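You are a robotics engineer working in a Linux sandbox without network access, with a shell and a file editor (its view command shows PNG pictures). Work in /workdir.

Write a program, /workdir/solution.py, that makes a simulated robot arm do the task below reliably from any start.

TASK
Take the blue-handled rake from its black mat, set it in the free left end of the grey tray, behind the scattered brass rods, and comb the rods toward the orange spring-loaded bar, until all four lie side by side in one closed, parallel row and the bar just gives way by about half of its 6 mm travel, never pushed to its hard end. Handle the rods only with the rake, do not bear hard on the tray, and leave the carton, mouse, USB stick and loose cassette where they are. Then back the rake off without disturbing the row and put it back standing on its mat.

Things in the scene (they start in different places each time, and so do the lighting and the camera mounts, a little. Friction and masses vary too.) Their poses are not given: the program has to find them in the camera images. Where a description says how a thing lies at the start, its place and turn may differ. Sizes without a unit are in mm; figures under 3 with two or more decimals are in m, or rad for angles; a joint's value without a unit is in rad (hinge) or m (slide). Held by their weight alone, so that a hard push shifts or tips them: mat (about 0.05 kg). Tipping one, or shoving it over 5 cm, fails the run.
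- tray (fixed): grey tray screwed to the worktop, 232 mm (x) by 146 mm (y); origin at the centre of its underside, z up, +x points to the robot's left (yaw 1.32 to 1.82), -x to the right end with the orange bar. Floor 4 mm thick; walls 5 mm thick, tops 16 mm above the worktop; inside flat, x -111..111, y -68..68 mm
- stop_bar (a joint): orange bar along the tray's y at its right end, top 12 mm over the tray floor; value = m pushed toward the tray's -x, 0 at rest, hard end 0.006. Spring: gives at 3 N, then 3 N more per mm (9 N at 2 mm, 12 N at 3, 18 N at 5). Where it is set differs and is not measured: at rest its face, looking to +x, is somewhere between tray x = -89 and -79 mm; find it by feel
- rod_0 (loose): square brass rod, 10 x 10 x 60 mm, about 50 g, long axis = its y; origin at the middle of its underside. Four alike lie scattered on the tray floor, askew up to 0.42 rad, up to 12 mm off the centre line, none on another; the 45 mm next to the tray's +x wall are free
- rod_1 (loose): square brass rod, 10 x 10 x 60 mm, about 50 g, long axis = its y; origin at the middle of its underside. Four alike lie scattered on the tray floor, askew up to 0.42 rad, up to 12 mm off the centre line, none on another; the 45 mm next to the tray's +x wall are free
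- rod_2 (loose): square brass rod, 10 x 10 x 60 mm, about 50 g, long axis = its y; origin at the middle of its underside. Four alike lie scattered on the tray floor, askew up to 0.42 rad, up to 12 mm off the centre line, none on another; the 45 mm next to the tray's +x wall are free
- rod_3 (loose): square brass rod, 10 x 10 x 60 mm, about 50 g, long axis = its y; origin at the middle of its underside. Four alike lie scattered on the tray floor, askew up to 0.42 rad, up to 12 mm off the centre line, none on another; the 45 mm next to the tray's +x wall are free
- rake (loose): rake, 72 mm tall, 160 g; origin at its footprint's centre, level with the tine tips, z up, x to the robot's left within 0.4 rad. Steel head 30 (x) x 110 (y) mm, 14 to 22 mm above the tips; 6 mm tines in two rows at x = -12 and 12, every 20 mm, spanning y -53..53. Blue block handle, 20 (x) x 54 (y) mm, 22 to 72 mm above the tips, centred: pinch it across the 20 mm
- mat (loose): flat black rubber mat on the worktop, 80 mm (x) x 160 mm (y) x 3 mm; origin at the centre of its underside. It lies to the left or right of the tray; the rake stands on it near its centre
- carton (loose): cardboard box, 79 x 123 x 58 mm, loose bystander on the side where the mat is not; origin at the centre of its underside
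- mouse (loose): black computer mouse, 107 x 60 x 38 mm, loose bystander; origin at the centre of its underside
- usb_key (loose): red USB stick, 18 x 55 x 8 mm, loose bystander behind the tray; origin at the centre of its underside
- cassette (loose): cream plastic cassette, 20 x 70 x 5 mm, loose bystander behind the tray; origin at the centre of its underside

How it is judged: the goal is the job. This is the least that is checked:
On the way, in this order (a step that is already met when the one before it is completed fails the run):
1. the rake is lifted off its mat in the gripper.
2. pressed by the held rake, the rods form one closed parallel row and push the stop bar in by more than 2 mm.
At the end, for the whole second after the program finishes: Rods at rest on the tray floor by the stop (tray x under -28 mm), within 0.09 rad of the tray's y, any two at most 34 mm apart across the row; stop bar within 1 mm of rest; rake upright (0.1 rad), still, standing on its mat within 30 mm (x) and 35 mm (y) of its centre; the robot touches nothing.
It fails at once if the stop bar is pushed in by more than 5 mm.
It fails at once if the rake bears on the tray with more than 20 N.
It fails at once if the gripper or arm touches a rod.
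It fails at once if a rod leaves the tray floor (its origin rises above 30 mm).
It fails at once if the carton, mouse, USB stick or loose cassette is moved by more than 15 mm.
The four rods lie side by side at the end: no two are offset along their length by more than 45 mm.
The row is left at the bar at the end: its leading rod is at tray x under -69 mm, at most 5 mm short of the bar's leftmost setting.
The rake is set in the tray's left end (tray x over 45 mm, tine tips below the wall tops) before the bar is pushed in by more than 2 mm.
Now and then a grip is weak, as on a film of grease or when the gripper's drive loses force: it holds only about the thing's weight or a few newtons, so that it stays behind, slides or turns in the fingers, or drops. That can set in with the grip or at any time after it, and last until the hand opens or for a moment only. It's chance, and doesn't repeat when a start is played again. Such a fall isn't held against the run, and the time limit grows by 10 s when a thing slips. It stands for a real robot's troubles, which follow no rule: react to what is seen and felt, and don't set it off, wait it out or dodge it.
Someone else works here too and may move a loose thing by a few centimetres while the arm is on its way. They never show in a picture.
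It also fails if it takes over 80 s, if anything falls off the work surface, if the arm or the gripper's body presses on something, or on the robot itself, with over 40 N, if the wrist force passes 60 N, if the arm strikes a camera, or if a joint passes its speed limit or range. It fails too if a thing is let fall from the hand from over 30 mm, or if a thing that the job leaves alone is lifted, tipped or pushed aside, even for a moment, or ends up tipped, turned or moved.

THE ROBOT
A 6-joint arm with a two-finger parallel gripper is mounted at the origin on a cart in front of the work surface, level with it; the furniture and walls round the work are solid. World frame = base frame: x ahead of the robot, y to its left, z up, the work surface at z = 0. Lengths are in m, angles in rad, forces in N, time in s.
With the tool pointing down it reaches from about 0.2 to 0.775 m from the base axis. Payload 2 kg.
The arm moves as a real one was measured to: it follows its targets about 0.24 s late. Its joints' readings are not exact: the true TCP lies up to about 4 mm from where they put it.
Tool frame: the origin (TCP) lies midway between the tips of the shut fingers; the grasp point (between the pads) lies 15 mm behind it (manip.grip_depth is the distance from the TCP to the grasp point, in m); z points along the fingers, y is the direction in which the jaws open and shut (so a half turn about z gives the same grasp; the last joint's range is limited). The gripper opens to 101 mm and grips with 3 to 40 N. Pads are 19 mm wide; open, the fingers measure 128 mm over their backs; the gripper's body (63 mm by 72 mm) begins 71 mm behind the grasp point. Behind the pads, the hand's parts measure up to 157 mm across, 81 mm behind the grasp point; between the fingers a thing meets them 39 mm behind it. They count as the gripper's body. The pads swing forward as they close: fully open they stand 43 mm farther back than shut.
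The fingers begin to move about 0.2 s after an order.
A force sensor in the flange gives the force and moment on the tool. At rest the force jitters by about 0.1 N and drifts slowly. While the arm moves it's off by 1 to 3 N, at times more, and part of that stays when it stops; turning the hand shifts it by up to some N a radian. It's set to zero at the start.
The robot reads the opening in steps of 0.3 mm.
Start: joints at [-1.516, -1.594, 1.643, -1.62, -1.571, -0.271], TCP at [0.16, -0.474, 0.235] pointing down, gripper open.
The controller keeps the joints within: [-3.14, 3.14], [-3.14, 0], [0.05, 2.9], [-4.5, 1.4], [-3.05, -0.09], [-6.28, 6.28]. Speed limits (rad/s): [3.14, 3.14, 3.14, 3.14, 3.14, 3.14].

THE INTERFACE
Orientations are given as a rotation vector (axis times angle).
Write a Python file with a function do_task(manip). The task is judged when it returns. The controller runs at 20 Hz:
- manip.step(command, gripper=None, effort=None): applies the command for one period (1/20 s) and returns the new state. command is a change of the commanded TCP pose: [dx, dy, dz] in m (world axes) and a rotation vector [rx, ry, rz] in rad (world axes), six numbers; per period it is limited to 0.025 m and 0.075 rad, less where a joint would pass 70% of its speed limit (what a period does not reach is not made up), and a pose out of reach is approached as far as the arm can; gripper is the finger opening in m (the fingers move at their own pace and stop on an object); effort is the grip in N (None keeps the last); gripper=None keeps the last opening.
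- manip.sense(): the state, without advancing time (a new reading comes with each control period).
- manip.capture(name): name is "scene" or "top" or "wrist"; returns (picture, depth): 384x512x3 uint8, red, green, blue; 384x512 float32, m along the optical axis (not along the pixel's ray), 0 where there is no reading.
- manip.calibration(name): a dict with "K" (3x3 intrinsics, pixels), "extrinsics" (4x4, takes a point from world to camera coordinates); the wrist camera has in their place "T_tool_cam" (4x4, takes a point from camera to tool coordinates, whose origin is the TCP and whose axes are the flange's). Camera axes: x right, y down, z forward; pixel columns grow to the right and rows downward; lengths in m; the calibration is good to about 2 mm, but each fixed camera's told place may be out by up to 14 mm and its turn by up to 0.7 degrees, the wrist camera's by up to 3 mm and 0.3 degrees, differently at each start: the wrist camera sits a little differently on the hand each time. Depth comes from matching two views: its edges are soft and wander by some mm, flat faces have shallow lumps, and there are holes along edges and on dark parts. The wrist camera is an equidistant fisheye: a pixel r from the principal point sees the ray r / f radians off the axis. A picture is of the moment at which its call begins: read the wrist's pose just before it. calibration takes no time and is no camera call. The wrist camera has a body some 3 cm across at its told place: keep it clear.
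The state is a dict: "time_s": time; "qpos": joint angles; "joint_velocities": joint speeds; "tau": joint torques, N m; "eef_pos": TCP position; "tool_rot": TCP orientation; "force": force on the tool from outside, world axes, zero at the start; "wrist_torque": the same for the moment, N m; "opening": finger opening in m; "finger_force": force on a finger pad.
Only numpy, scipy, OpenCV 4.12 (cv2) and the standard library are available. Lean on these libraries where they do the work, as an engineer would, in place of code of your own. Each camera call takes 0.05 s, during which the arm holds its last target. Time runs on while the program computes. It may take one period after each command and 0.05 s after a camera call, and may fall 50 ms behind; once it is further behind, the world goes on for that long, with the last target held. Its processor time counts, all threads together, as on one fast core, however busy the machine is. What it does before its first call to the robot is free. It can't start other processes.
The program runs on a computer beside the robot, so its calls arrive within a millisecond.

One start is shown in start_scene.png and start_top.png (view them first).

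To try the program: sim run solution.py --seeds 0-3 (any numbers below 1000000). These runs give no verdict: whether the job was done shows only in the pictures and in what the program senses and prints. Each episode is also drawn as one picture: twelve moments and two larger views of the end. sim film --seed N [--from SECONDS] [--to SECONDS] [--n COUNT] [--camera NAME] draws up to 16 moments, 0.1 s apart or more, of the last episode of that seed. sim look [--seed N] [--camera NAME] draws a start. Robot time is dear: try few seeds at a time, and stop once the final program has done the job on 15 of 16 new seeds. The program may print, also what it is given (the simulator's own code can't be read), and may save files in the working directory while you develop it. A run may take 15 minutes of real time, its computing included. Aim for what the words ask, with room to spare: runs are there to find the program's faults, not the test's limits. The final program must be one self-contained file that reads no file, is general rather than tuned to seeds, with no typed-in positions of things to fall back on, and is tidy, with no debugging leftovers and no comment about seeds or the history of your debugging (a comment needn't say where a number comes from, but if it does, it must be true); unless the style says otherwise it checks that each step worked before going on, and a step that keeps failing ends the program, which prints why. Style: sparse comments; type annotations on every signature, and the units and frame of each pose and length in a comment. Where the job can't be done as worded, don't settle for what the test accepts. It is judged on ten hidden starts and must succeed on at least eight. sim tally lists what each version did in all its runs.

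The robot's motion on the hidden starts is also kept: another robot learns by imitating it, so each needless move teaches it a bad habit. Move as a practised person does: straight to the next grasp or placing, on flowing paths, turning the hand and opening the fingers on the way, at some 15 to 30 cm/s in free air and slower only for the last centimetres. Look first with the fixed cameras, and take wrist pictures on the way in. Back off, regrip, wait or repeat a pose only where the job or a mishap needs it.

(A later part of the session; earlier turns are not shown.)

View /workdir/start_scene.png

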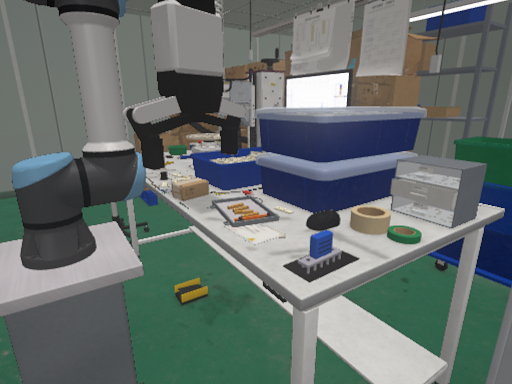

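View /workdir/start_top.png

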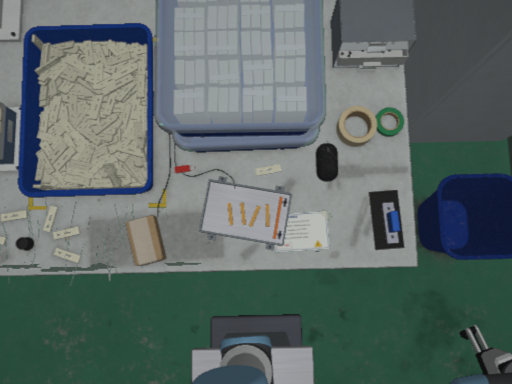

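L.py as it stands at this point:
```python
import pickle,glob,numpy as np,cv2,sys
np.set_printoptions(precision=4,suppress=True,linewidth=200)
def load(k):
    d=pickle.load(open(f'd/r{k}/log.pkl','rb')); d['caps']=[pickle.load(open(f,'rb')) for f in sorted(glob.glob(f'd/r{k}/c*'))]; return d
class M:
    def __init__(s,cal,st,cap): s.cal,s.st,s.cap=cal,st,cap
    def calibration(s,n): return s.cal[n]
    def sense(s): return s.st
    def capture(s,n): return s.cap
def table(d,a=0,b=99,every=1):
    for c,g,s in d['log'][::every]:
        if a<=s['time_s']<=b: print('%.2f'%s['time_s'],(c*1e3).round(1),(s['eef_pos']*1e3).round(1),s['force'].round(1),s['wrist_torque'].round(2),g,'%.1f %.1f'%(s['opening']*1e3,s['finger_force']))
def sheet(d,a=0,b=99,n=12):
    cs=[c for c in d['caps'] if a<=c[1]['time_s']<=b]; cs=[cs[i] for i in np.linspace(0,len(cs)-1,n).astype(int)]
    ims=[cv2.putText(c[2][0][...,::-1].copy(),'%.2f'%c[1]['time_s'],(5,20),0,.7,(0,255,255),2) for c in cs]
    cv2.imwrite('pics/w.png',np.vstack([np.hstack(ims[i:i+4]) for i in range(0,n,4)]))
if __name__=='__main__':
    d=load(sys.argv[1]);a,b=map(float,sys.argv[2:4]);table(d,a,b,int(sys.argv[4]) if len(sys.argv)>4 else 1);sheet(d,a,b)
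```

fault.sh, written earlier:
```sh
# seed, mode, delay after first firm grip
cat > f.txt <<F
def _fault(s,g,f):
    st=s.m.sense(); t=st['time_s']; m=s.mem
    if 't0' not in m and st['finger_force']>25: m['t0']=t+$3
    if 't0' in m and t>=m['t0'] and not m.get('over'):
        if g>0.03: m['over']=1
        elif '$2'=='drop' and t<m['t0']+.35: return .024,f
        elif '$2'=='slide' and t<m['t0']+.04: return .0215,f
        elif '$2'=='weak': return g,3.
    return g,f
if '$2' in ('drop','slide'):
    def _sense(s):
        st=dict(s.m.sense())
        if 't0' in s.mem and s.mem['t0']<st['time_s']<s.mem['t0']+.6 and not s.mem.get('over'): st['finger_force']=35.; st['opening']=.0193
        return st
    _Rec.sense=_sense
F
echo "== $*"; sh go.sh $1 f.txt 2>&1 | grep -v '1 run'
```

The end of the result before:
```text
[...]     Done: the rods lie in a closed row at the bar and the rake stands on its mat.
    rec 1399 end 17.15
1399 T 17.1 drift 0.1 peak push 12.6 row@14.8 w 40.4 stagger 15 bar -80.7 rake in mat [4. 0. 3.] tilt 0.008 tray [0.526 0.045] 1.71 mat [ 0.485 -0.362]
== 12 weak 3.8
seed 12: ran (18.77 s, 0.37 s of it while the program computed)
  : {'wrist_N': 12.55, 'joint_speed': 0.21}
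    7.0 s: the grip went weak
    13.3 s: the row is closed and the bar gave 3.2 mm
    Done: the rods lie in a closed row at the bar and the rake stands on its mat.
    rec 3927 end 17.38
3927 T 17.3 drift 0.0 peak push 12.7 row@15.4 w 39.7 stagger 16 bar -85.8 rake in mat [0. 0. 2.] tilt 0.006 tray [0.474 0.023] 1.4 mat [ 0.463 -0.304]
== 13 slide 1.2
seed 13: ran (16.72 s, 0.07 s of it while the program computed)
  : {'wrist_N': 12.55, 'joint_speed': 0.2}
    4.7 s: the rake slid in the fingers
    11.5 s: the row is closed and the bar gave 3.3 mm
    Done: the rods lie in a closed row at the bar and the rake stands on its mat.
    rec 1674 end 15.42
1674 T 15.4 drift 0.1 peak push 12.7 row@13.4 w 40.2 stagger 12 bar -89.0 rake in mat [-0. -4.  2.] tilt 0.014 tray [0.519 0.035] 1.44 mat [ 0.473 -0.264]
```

```bash
cd /workdir; sh fault.sh 3 drop 1.0; sh fault.sh 12 weak 5.3; sh fault.sh 12 drop 0.1; sh fault.sh 13 drop 6.35;  sh fault.sh 15 drop 6.85
```

```text
== 3 drop 1.0
seed 3: ran (19.11 s, 0.16 s of it while the program computed)
  : {'wrist_N': 12.18, 'joint_speed': 0.42}
    5.9 s: the rake slid in the fingers
    6.0 s: the rake has left the fingers
    13.8 s: the row is closed and the bar gave 3.2 mm
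    Done: the rods lie in a closed row at the bar and the rake stands on its mat.
    rec 7028 end 17.81
7028 T 17.8 drift 0.0 peak push 12.4 row@15.1 w 38.2 stagger 13 bar -86.6 rake in mat [ 4. -4.  3.] tilt 0.020 tray [ 0.461 -0.015] 1.61 mat [0.458 0.264]
== 12 weak 5.3
seed 12: ran (18.35 s)
  : {'wrist_N': 12.89, 'joint_speed': 0.21}
    8.3 s: the grip went weak
    12.9 s: the row is closed and the bar gave 3.2 mm
    Done: the rods lie in a closed row at the bar and the rake stands on its mat.
    rec 3927 end 17.05
3927 T 17.0 drift 0.0 peak push 13.1 row@15.1 w 39.6 stagger 16 bar -85.9 rake in mat [0. 0. 2.] tilt 0.021 tray [0.474 0.023] 1.4 mat [ 0.463 -0.303]
== 12 drop 0.1
seed 12: ran (17.29 s, 0.09 s of it while the program computed)
  : {'wrist_N': 16.06, 'joint_speed': 0.21}
    3.4 s: the rake slid in the fingers
    4.3 s: the hand bumped into something
    11.9 s: the row is closed and the bar gave 3.4 mm
    Done: the rods lie in a closed row at the bar and the rake stands on its mat.
    rec 3927 end 15.99
3927 T 15.9 drift 0.0 peak push 12.9 row@14.0 w 40.5 stagger 16 bar -85.9 rake in mat [0. 0. 2.] tilt 0.014 tray [0.473 0.023] 1.4 mat [ 0.463 -0.303]
== 13 drop 6.35
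seed 13: ran (17.76 s, 0.11 s of it while the program computed)
  : {'wrist_N': 20.92, 'joint_speed': 0.2}
    8.9 s: the row is closed and the bar gave 3.1 mm
    9.8 s: the rake slid in the fingers
    10.7 s: the hand bumped into something
    Done: the rods lie in a closed row at the bar and the rake stands on its mat.
    rec 1674 end 16.41
1674 T 16.4 drift 0.1 peak push 12.6 row@14.6 w 40.3 stagger 13 bar -89.0 rake in mat [0. 0. 2.] tilt 0.016 tray [0.518 0.034] 1.44 mat [ 0.477 -0.265]
== 15 drop 6.85
seed 15: ran (21.22 s, 0.07 s of it while the program computed)
  : {'wrist_N': 12.66, 'joint_speed': 0.2}
    8.1 s: the grip went weak
    10.8 s: the rake slid in the fingers
    12.4 s: the grip went weak
    16.0 s: the row is closed and the bar gave 2.9 mm
    Done: the rods lie in a closed row at the bar and the rake stands on its mat.
    rec 6516 end 19.93
6516 T 19.9 drift 0.0 peak push 12.8 row@17.9 w 38.4 stagger 1 bar -85.1 rake in mat [0. 0. 3.] tilt 0.001 tray [ 0.518 -0.015] 1.33 mat [ 0.527 -0.311]
```

```bash
cd /workdir; python3 L.py 3927 2.9 5.0; echo; python3 L.py 1674 9.4 11.6; echo;  python3 L.py 6516 7.8 16 2; python3 pl.py 3927 1674 6516 7028
```

View /workdir/pics/p.png

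```text
2.94 [ 468.1 -299.7   36.8] [ 468.1 -299.7   36.9] [ 1.8 -2.5  3.3] [-0.32  0.07 -0.04] 0.0 19.3 36.6
3.04 [ 468.1 -299.7   37.8] [ 468.2 -299.9   37. ] [ 1.7 -1.8  2.1] [-0.16  0.09 -0.06] 0.0 19.3 36.3
3.09 [ 468.1 -299.7   39.4] [ 468.2 -299.9   37.1] [ 2.1 -2.1  1.3] [-0.23  0.03 -0.07] 0.0 19.3 36.2
3.14 [ 468.1 -299.7   42.5] [ 468.1 -299.8   37.2] [ 1.9 -2.  -0.7] [-0.04  0.03 -0.09] 0.024 19.3 35.9
3.24 [ 468.2 -299.1   54.5] [ 468.  -299.6   38.6] [ 1.3 -1.8 -1.6] [ 0.06  0.03 -0.05] 0.024 19.3 35.8
3.29 [ 468.3 -297.3   62.4] [ 468.  -299.5   40.2] [ 0.9 -1.5 -2.7] [ 0.05  0.03 -0.04] 0.024 19.3 35.8
3.34 [ 468.4 -293.8   70.1] [ 468.  -299.3   43.4] [ 1.3 -1.7 -1. ] [ 0.04  0.04 -0.06] 0.024 23.4 0.0
3.44 [ 468.3 -296.3   59.1] [ 468.3 -297.9   53.4] [ 1.1 -1.3  0.2] [ 0.08  0.06 -0.06] 0.024 24.1 0.0
3.54 [ 468.4 -296.3   57.9] [ 468.6 -296.8   59.4] [ 1.1 -1.2  0.1] [-0.02  0.04 -0.05] 0.0 24.1 0.1
3.59 [ 468.5 -296.3   56.2] [ 468.5 -296.5   59.8] [ 1.4 -1.3 -0.1] [-0.03  0.02 -0.06] 0.0 24.1 0.1
3.64 [ 468.7 -296.2   54.6] [ 468.5 -296.5   59.5] [ 1.5 -1.8  0.4] [-0.11  0.02 -0.06] 0.0 24.1 0.3
3.74 [ 469.  -296.2   56. ] [ 468.5 -296.5   57.9] [ 1.4 -5.8  9.1] [-1.46  0.17 -0.07] 0.0 19.6 17.4
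3.79 [ 468.5 -296.6   58.3] [ 468.9 -297.    57.8] [-2.2 -1.6 16.1] [ 0.16  1.23 -0.1 ] 0.0 18.6 36.5
3.84 [ 468.5 -296.6   58.3] [ 469.  -297.    57.7] [-2.6 -1.  15.6] [ 0.31  1.37 -0.09] 0.0 18.6 36.5
3.89 [ 468.5 -296.6   58.3] [ 468.9 -297.    57.9] [-1.2 -1.4 11.4] [ 0.17  0.97 -0.09] 0.0 18.6 35.9
3.94 [ 468.5 -296.6   58.3] [ 468.8 -297.    58. ] [-0.7 -1.5  7.7] [-0.01  0.64 -0.08] 0.0 18.6 35.4
3.99 [ 468.5 -296.6   58.3] [ 468.8 -296.9   58.1] [ 0.1 -1.7  5.4] [-0.11  0.44 -0.06] 0.0 18.6 35.2
4.04 [ 468.5 -296.6   58.3] [ 468.7 -296.9   58.2] [ 0.3 -1.8  3.5] [-0.2   0.28 -0.07] 0.0 18.6 35.0
4.09 [ 468.5 -296.6   58.3] [ 468.6 -296.8   58.3] [ 0.6 -2.   2.6] [-0.24  0.18 -0.06] 0.0 18.6 34.9
4.14 [ 468.5 -296.6   58.3] [ 468.6 -296.8   58.4] [ 0.9 -2.   1.6] [-0.27  0.11 -0.07] 0.0 18.6 34.8
4.19 [ 468.5 -296.6   58.3] [ 468.6 -296.8   58.4] [ 1.  -2.2  1.3] [-0.3   0.08 -0.06] 0.0 18.6 34.8
4.24 [ 468.5 -296.6   58.3] [ 468.6 -296.8   58.4] [ 1.  -2.1  0.9] [-0.31  0.06 -0.05] 0.0 18.6 34.7
4.29 [ 468.5 -296.6   58.3] [ 468.5 -296.8   58.4] [ 1.2 -2.2  0.6] [-0.32  0.04 -0.07] 0.0 18.6 34.7
4.34 [ 468.5 -296.6   58.3] [ 468.5 -296.8   58.4] [ 1.4 -2.   0.5] [-0.33  0.03 -0.06] 0.0 18.6 34.7
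4.44 [ 468.5 -296.6   58.3] [ 468.5 -296.8   58.4] [ 1.2 -2.2  0.3] [-0.31  0.01 -0.05] 0.048 18.6 34.7
4.49 [ 468.5 -296.6   58.3] [ 468.5 -296.8   58.4] [ 1.1 -2.1  0.4] [-0.31  0.01 -0.06] 0.048 18.6 34.7
4.54 [ 468.5 -296.6   58.3] [ 468.5 -296.8   58.4] [ 1.3 -2.2  0.2] [-0.32 -0.   -0.06] 0.048 18.6 34.7
4.59 [ 468.5 -296.6   58.3] [ 468.5 -296.8   58.4] [ 1.  -2.3  0.3] [-0.33  0.   -0.05] 0.048 18.6 34.7
4.64 [ 468.5 -296.6   58.3] [ 468.4 -296.6   58.3] [ 1.1 -0.9 -0.7] [ 0.04  0.04 -0.04] 0.048 23.7 0.0
4.69 [ 468.5 -296.6   58.3] [ 468.4 -296.6   58.3] [ 1.  -1.  -0.3] [ 0.04  0.05 -0.04] 0.048 29.9 0.0
4.74 [ 468.5 -296.6   58.3] [ 468.4 -296.6   58.3] [ 0.9 -0.8 -0.4] [ 0.03  0.05 -0.05] 0.048 36.5 0.0
4.79 [ 468.5 -296.6   58.3] [ 468.4 -296.6   58.3] [ 0.9 -1.  -0.3] [ 0.03  0.05 -0.05] 0.048 42.7 0.0
4.84 [ 468.5 -296.6   58.3] [ 468.5 -296.6   58.3] [ 1.1 -1.1 -0.6] [ 0.03  0.05 -0.05] 0.048 47.5 0.0
4.94 [ 468.4 -296.7   56.6] [ 468.4 -296.6   58.3] [ 1.1 -0.8 -0.6] [ 0.03  0.05 -0.05] 0.048 47.8 0.0
4.99 [ 468.3 -297.1   53.3] [ 468.5 -296.6   58.2] [ 1.1 -1.1 -0.4] [ 0.04  0.05 -0.05] 0.048 47.8 0.0

9.41 [514.8  21.9  53. ] [513.    9.4  41.7] [ 2.1 -4.2 -2.5] [-0.09 -0.03  0.11] 0.0 19.3 37.3
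9.46 [514.7  21.2  58.9] [513.3  12.   43.2] [ 2.3 -3.7 -1.4] [ 0.02 -0.03  0.11] 0.024 19.3 37.3
9.56 [514.3  18.1  72.1] [514.   16.6  48.6] [ 2.2 -3.6 -1.5] [ 0.06 -0.07  0.1 ] 0.024 19.3 37.3
9.61 [513.8  14.8  77. ] [514.1  17.9  52. ] [ 2.3 -3.  -2.3] [ 0.1  -0.04  0.09] 0.024 19.3 37.3
9.66 [513.2   9.6  80.8] [514.2  18.1  56.7] [ 2.3 -3.  -0.6] [ 0.07 -0.03  0.1 ] 0.024 23.4 0.0
9.76 [513.7  13.5  71.4] [514.3  15.8  67. ] [ 2.  -1.5  0.5] [ 0.37 -0.01  0.09] 0.024 24.1 0.0
9.86 [513.9  13.4  70.2] [514.2  13.7  72. ] [ 2.4 -3.   0.5] [ 0.05 -0.05  0.07] 0.0 24.1 0.1
9.91 [514.   13.4  68.5] [514.   13.5  72.2] [ 2.9 -2.8 -0. ] [ 0.05 -0.09  0.07] 0.0 24.1 0.1
9.96 [514.2  13.4  66.9] [514.   13.4  71.8] [ 2.2 -2.9  0.8] [ 0.1  -0.03  0.08] 0.0 24.1 0.2
10.06 [514.5  13.4  68.4] [514.   13.5  70.2] [-1.3  0.3 17.7] [1.12 1.13 0.05] 0.0 19.3 13.7
10.11 [513.9  13.5  70.5] [514.7  13.4  70.2] [-2.5 -1.7 22.3] [0.56 1.66 0.06] 0.0 18.2 33.4
10.16 [513.9  13.5  70.5] [514.9  13.3  70.3] [-1.5 -1.9 20.1] [0.42 1.35 0.07] 0.0 18.2 33.2
10.21 [513.9  13.5  70.5] [515.   13.3  70.4] [ 0.7 -2.5 15. ] [0.15 0.59 0.07] 0.0 17.9 33.1
10.26 [513.9  13.5  70.5] [514.9  13.3  70.5] [ 2.2 -2.9 10.8] [-0.04  0.01  0.07] 0.0 17.9 33.5
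10.31 [513.9  13.5  70.5] [514.8  13.2  70.6] [ 3.1 -3.5  7.5] [-0.18 -0.37  0.08] 0.0 17.9 33.8
10.36 [513.9  13.5  70.5] [514.7  13.2  70.7] [ 3.3 -3.6  5.9] [-0.21 -0.41  0.09] 0.0 17.9 34.0
10.41 [513.9  13.5  70.5] [514.5  13.3  70.7] [ 3.1 -3.8  5. ] [-0.2  -0.35  0.1 ] 0.0 17.9 34.1
10.46 [513.9  13.5  70.5] [514.4  13.3  70.7] [ 3.  -3.6  4.5] [-0.2  -0.31  0.1 ] 0.0 17.9 34.2
10.51 [513.9  13.5  70.5] [514.4  13.3  70.8] [ 2.7 -3.8  4. ] [-0.19 -0.28  0.11] 0.0 17.9 34.2
10.56 [513.9  13.5  70.5] [514.3  13.3  70.8] [ 3.1 -3.7  3.8] [-0.18 -0.26  0.1 ] 0.0 17.9 34.3
10.61 [513.9  13.5  70.5] [514.3  13.4  70.8] [ 2.8 -3.9  3.6] [-0.18 -0.25  0.1 ] 0.0 17.9 34.3
10.66 [513.9  13.5  70.5] [514.3  13.4  70.8] [ 2.8 -3.8  3.2] [-0.17 -0.24  0.11] 0.0 17.9 34.3
10.71 [514.1  14.7  70.5] [514.3  13.4  70.8] [ 2.9 -3.9  3.1] [-0.18 -0.26  0.1 ] 0.0 17.9 34.3
10.76 [514.3  16.4  70.5] [514.2  13.5  70.8] [ 2.7 -3.9  2.9] [-0.25 -0.21  0.11] 0.0 17.9 34.3
10.81 [514.5  18.1  70.5] [514.2  13.7  70.8] [ 2.6 -4.3  2.8] [-0.41 -0.06  0.1 ] 0.0 17.9 34.3
10.86 [514.7  19.4  70.5] [514.3  14.3  70.8] [ 2.4 -4.5  3.3] [-0.45  0.04  0.1 ] 0.0 17.9 34.3
10.91 [514.8  20.3  70.5] [514.4  15.1  70.8] [ 2.8 -4.4  3.4] [-0.47  0.06  0.11] 0.0 17.9 34.3
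10.96 [514.8  20.5  70.5] [514.5  16.1  70.8] [ 2.5 -4.1  3.4] [-0.44  0.07  0.09] 0.0 17.9 34.3
11.01 [514.7  20.   70.5] [514.6  17.2  70.8] [ 2.  -4.4  3.2] [-0.42  0.05  0.1 ] 0.0 17.9 34.3
11.06 [514.7  19.6  70.5] [514.7  18.   70.8] [ 2.1 -4.1  3.4] [-0.39  0.05  0.1 ] 0.0 17.9 34.3
11.16 [514.7  19.6  70.5] [514.8  18.9  70.8] [ 1.9 -4.6  3.2] [-0.38  0.05  0.11] 0.048 17.9 34.3
11.21 [514.7  19.6  70.5] [514.9  19.1  70.8] [ 1.9 -4.5  3.1] [-0.38  0.04  0.1 ] 0.048 17.9 34.3
11.26 [514.7  19.6  70.5] [514.9  19.2  70.8] [ 1.8 -4.4  3.3] [-0.39  0.06  0.11] 0.048 17.9 34.3
11.31 [514.7  19.6  70.5] [514.9  19.3  70.8] [ 1.8 -4.4  3.3] [-0.41  0.05  0.11] 0.048 17.9 34.3
11.36 [514.7  19.6  70.5] [514.7  19.4  70.6] [ 1.7 -4.1  0.2] [ 0.02 -0.    0.11] 0.048 23.0 0.0
11.41 [514.7  19.6  70.5] [514.7  19.5  70.5] [ 2.  -3.7  0.5] [ 0.02 -0.01  0.11] 0.048 29.2 0.0
11.46 [514.7  19.6  70.5] [514.7  19.5  70.5] [ 1.8 -3.9  0.4] [ 0.01 -0.02  0.09] 0.048 35.4 0.0
11.51 [514.7  19.6  70.5] [514.7  19.5  70.5] [ 1.8 -3.7  0.3] [-0.   -0.02  0.11] 0.048 42.0 0.0
11.56 [514.7  19.6  70.5] [514.7  19.5  70.5] [ 1.9 -3.8  0.3] [ 0.01 -0.02  0.1 ] 0.048 47.5 0.0

7.92 [508.2 -43.3  40.6] [508.9 -40.   40.4] [-2.7  0.6 -0.8] [ 0.15 -0.14  0.03] 0.0 19.3 35.2
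8.03 [507.9 -44.6  40.6] [508.6 -41.3  40.5] [-3.3  1.1 -1.1] [ 0.2  -0.14  0.04] 0.0 19.6 16.4
8.12 [508.5 -41.8  40.5] [508.3 -42.6  40.5] [-2.8  0.7 -1. ] [ 0.12 -0.24  0.05] 0.0 19.6 14.2
8.22 [509.3 -38.5  40.5] [508.3 -42.6  40.5] [-3.2 -0.3  0.2] [-0.1  -0.06  0.04] 0.0 19.6 13.8
8.32 [509.9 -35.9  40.5] [508.7 -41.2  40.5] [-3.4 -0.2  0. ] [-0.07 -0.08  0.03] 0.0 19.6 13.8
8.43 [510.5 -33.5  40.5] [509.2 -39.1  40.5] [-3.6 -0.8 -0.2] [-0.06 -0.09  0.02] 0.0 19.6 13.8
8.53 [511.1 -31.1  40.5] [509.7 -36.7  40.5] [-3.5 -1.3  0.1] [-0.04 -0.08  0.01] 0.0 19.6 13.8
8.62 [511.6 -28.8  40.5] [510.4 -34.4  40.6] [-3.6 -0.7  1.7] [-0.17 -0.05  0.02] 0.0 18.9 40.1
8.72 [511.7 -28.6  40.5] [511.  -32.   40.6] [-3.5 -0.7  1.5] [-0.16 -0.05  0.03] 0.0 18.9 40.1
8.82 [511.5 -29.3  40.5] [511.4 -30.3  40.6] [-3.5 -0.9  1.7] [-0.13 -0.06  0.03] 0.0 18.9 40.2
8.97 [511.5 -29.3  40.5] [511.6 -29.5  40.6] [-3.6 -1.   1.8] [-0.15 -0.06  0.02] 0.048 18.9 40.2
9.07 [511.5 -29.3  40.5] [511.6 -29.4  40.6] [-3.4 -1.1  1.8] [-0.17 -0.05  0.01] 0.048 18.9 40.2
9.18 [511.5 -29.3  40.5] [511.5 -29.3  40.5] [-3.2 -0.4  0.8] [ 0.03 -0.1   0.02] 0.048 30.3 0.0
9.28 [511.5 -29.3  40.5] [511.5 -29.3  40.5] [-3.1 -0.7  1. ] [ 0.03 -0.09  0.01] 0.048 43.0 0.0
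9.43 [511.6 -29.4  39.2] [511.5 -29.3  40.5] [-3.4 -0.5  0.5] [ 0.03 -0.1   0.02] 0.048 47.8 0.0
9.53 [511.8 -29.5  36.5] [511.6 -29.3  40.2] [-3.2 -0.5  1. ] [ 0.02 -0.11  0.01] 0.048 47.8 0.0
9.62 [511.8 -29.5  37.1] [511.7 -29.4  38.9] [-3.5 -0.2  0.4] [ 0.02 -0.1   0.02] 0.048 47.8 0.0
9.72 [511.8 -29.5  37.4] [511.7 -29.4  37.8] [-3.9 -0.4  0.5] [ 0.02 -0.11  0.02] 0.0 48.2 0.0
9.82 [511.8 -29.5  37.4] [511.8 -29.5  37.5] [-3.7 -0.3  0.5] [ 0.02 -0.12  0.02] 0.0 48.2 0.0
9.93 [511.8 -29.5  37.4] [511.8 -29.5  37.4] [-3.6 -0.2  0.3] [ 0.01 -0.13  0.03] 0.0 43.0 0.0
10.03 [511.8 -29.5  37.4] [511.8 -29.5  37.4] [-3.6 -0.2  0.5] [ 0.01 -0.12  0.04] 0.024 30.3 0.0
10.18 [512.6 -27.   38.7] [511.9 -29.4  37.6] [-4.  -0.1  2.4] [-0.09 -0.03  0.03] 0.024 19.3 35.5
10.32 [513.8 -23.5  40.7] [512.3 -28.   38.2] [-3.8 -0.3  0.6] [ 0.03 -0.1   0.02] 0.024 24.1 0.0
10.43 [513.9 -23.1  40.9] [512.8 -26.4  39.1] [-3.3 -0.6 -0.4] [-0.07 -0.06  0.04] 0.0 24.1 0.1
10.53 [513.7 -23.8  40.6] [513.4 -24.8  40. ] [-3.6 -0.6  0.2] [-0.04 -0.08  0.02] 0.0 24.1 0.1
10.62 [513.2 -26.   40.6] [513.7 -24.2  40.5] [-3.2 -1.   0.3] [-0.05 -0.14  0.01] 0.0 19.3 35.2
10.78 [513.1 -26.4  40.5] [513.3 -25.3  40.5] [-3.4  0.1 -0.2] [ 0.11 -0.12  0.04] 0.0 19.3 35.1
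10.93 [513.1 -26.4  40.5] [513.1 -26.4  40.5] [-3.3  0.2  0. ] [ 0.09 -0.12  0.04] 0.048 19.3 35.1
11.03 [513.1 -26.4  40.5] [513.1 -26.4  40.5] [-3.6  0.4 -0.1] [ 0.1  -0.13  0.03] 0.048 19.3 35.1
11.12 [513.1 -26.4  40.5] [513.1 -26.4  40.5] [-3.8 -0.1  0.4] [ 0.02 -0.1   0.03] 0.048 30.6 0.0
11.22 [513.1 -26.4  40.5] [513.1 -26.4  40.5] [-3.5 -0.1  0.3] [ 0.02 -0.1   0.03] 0.048 43.3 0.0
11.38 [512.9 -26.4  39.3] [513.1 -26.4  40.5] [-3.4 -0.2  0.4] [ 0.01 -0.1   0.03] 0.048 47.8 0.0
11.47 [512.4 -26.4  36.4] [513.1 -26.4  40.2] [-3.1 -0.2  0.7] [ 0.02 -0.11  0.03] 0.048 47.8 0.0
11.57 [512.5 -26.4  36.9] [512.8 -26.4  38.8] [-3.2  0.   1.1] [ 0.01 -0.11  0.04] 0.048 47.8 0.0
11.68 [512.5 -26.4  37.2] [512.6 -26.4  37.8] [-3.5 -0.4  1. ] [ 0.02 -0.11  0.03] 0.0 48.2 0.0
11.78 [512.5 -26.4  37.2] [512.6 -26.4  37.4] [-3.  -0.2  0.7] [ 0.01 -0.11  0.03] 0.0 48.2 0.0
11.88 [512.5 -26.4  37.2] [512.6 -26.4  37.3] [-2.9 -0.3  0.6] [ 0.01 -0.12  0.02] 0.0 43.0 0.0
11.97 [512.5 -26.4  37.2] [512.6 -26.4  37.3] [-3.  -0.3  0.9] [ 0.02 -0.11  0.03] 0.0 30.3 0.0
12.07 [512.5 -26.4  37.2] [512.6 -26.4  37.3] [-4.  -0.3  5.5] [0.08 0.19 0.03] 0.0 19.3 36.1
12.22 [513.2 -23.9  38.7] [512.7 -26.3  37.5] [-3.4 -0.8  2.4] [-0.1  -0.04  0.03] 0.0 19.3 35.5
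12.38 [514.3 -20.5  40.9] [512.9 -24.9  38.1] [-3.2 -0.5  0.3] [-0.05 -0.1   0.03] 0.0 20.0 5.3
12.53 [513.6 -22.7  39.5] [513.5 -23.   39.3] [-3.4 -0.9  0.1] [-0.02 -0.09  0.01] 0.048 20.0 4.9
12.62 [513.6 -22.7  39.5] [513.6 -22.8  39.4] [-3.4 -1.   0.2] [-0.03 -0.09 -0.  ] 0.048 20.0 4.9
12.72 [513.6 -22.7  39.5] [513.6 -22.7  39.5] [-3.  -0.9  0.5] [ 0.03 -0.1   0.  ] 0.048 24.8 0.0
12.82 [513.6 -22.7  39.5] [513.6 -22.7  39.5] [-3.  -0.9  0.5] [ 0.04 -0.09  0.01] 0.048 37.5 0.0
12.93 [513.6 -22.7  39.5] [513.6 -22.7  39.5] [-3.1 -1.1  0.4] [ 0.04 -0.1   0.  ] 0.048 47.8 0.0
13.07 [513.7 -22.8  37. ] [513.6 -22.7  39.5] [-2.9 -0.6  0.7] [ 0.04 -0.09  0.01] 0.048 47.8 0.0
13.18 [513.7 -22.8  37. ] [513.7 -22.7  38.7] [-3.  -0.6  1. ] [ 0.03 -0.11  0.02] 0.048 47.8 0.0
13.28 [513.7 -22.7  37.4] [513.6 -22.7  37.8] [-3.1 -0.9  0.3] [ 0.03 -0.09  0.  ] 0.0 47.8 0.0
13.38 [513.7 -22.7  37.4] [513.6 -22.7  37.5] [-3.2 -1.   0.4] [ 0.04 -0.09  0.01] 0.0 48.2 0.0
13.47 [513.7 -22.7  37.4] [513.7 -22.7  37.4] [-3.2 -0.6  0.4] [ 0.03 -0.11  0.01] 0.0 43.0 0.0
13.57 [513.7 -22.7  37.4] [513.7 -22.7  37.4] [-3.1 -0.7  0.4] [ 0.03 -0.09  0.01] 0.0 30.3 0.0
13.68 [513.7 -22.7  37.4] [513.7 -22.8  37.5] [-3.8 -0.1  5. ] [0.19 0.16 0.02] 0.0 19.3 36.0
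13.82 [514.3 -20.3  38.8] [513.8 -22.7  37.6] [-3.5 -1.3  1.9] [-0.05 -0.05  0.02] 0.0 19.3 35.5
13.97 [515.1 -16.7  40.9] [513.9 -21.2  38.2] [-3.8 -0.5 -1.7] [ 0.02 -0.11  0.01] 0.0 19.3 35.1
14.07 [515.3 -16.2  41.3] [514.3 -19.6  39.1] [-3.6 -0.3 -1.5] [ 0.01 -0.11  0.03] 0.0 19.3 35.1
14.18 [515.1 -16.9  40.8] [514.7 -18.   40.1] [-3.7 -0.7 -1.9] [ 0.04 -0.1   0.02] 0.0 19.3 35.1
14.28 [514.6 -19.1  40.8] [514.9 -17.3  40.5] [-3.6 -0.6 -1.1] [ 0.06 -0.12  0.01] 0.0 19.3 35.1
14.43 [512.3 -28.6  40.8] [514.6 -18.5  40.7] [-3.  -0.1 -1.3] [ 0.02 -0.1   0.02] 0.0 19.3 35.1
14.53 [511.2 -33.2  40.8] [513.9 -21.6  40.7] [-3.4  0.6 -1. ] [ 0.04 -0.11  0.05] 0.0 19.3 35.1
14.68 [510.1 -37.7  40.8] [512.2 -28.5  40.7] [-3.3  0.2 -0.6] [ 0.03 -0.13  0.03] 0.0 19.3 35.1
14.82 [509.6 -39.8  40.8] [510.8 -34.2  40.7] [-2.8  0.  -0.6] [-0.02 -0.09  0.04] 0.0 19.3 35.1
14.93 [509.3 -41.1  40.8] [510.2 -36.7  40.7] [-3.2 -0.2 -0.9] [-0.   -0.13  0.03] 0.0 19.3 35.1
15.07 [508.8 -43.   40.8] [509.5 -39.5  40.7] [-2.6 -0.1 -1. ] [ 0.01 -0.1   0.03] 0.0 19.3 35.1
15.22 [508.3 -44.9  40.8] [509.  -41.7  40.7] [-3.1  0.2 -1.4] [-0.01 -0.1   0.04] 0.0 19.3 35.1
15.32 [508.  -46.2  40.8] [508.7 -43.   40.7] [-2.9  1.5 -1. ] [ 0.49 -0.18  0.06] 0.0 19.3 35.1
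15.47 [507.7 -47.5  40.8] [508.4 -44.2  40.7] [-1.7  6.3  0.6] [ 2.17 -0.51  0.07] 0.0 19.3 35.3
15.62 [507.5 -48.3  40.8] [508.1 -45.3  40.7] [-1.3  8.8  0.6] [ 3.15 -0.72  0.09] 0.0 19.3 35.4
15.72 [507.4 -48.7  40.8] [508.  -45.9  40.7] [-0.7 10.3  0.8] [ 3.64 -0.8   0.09] 0.0 19.3 35.4
15.88 [507.4 -48.9  40.8] [507.8 -46.5  40.8] [-0.9 12.   1.2] [ 4.17 -0.91  0.09] 0.0 19.3 35.5
```

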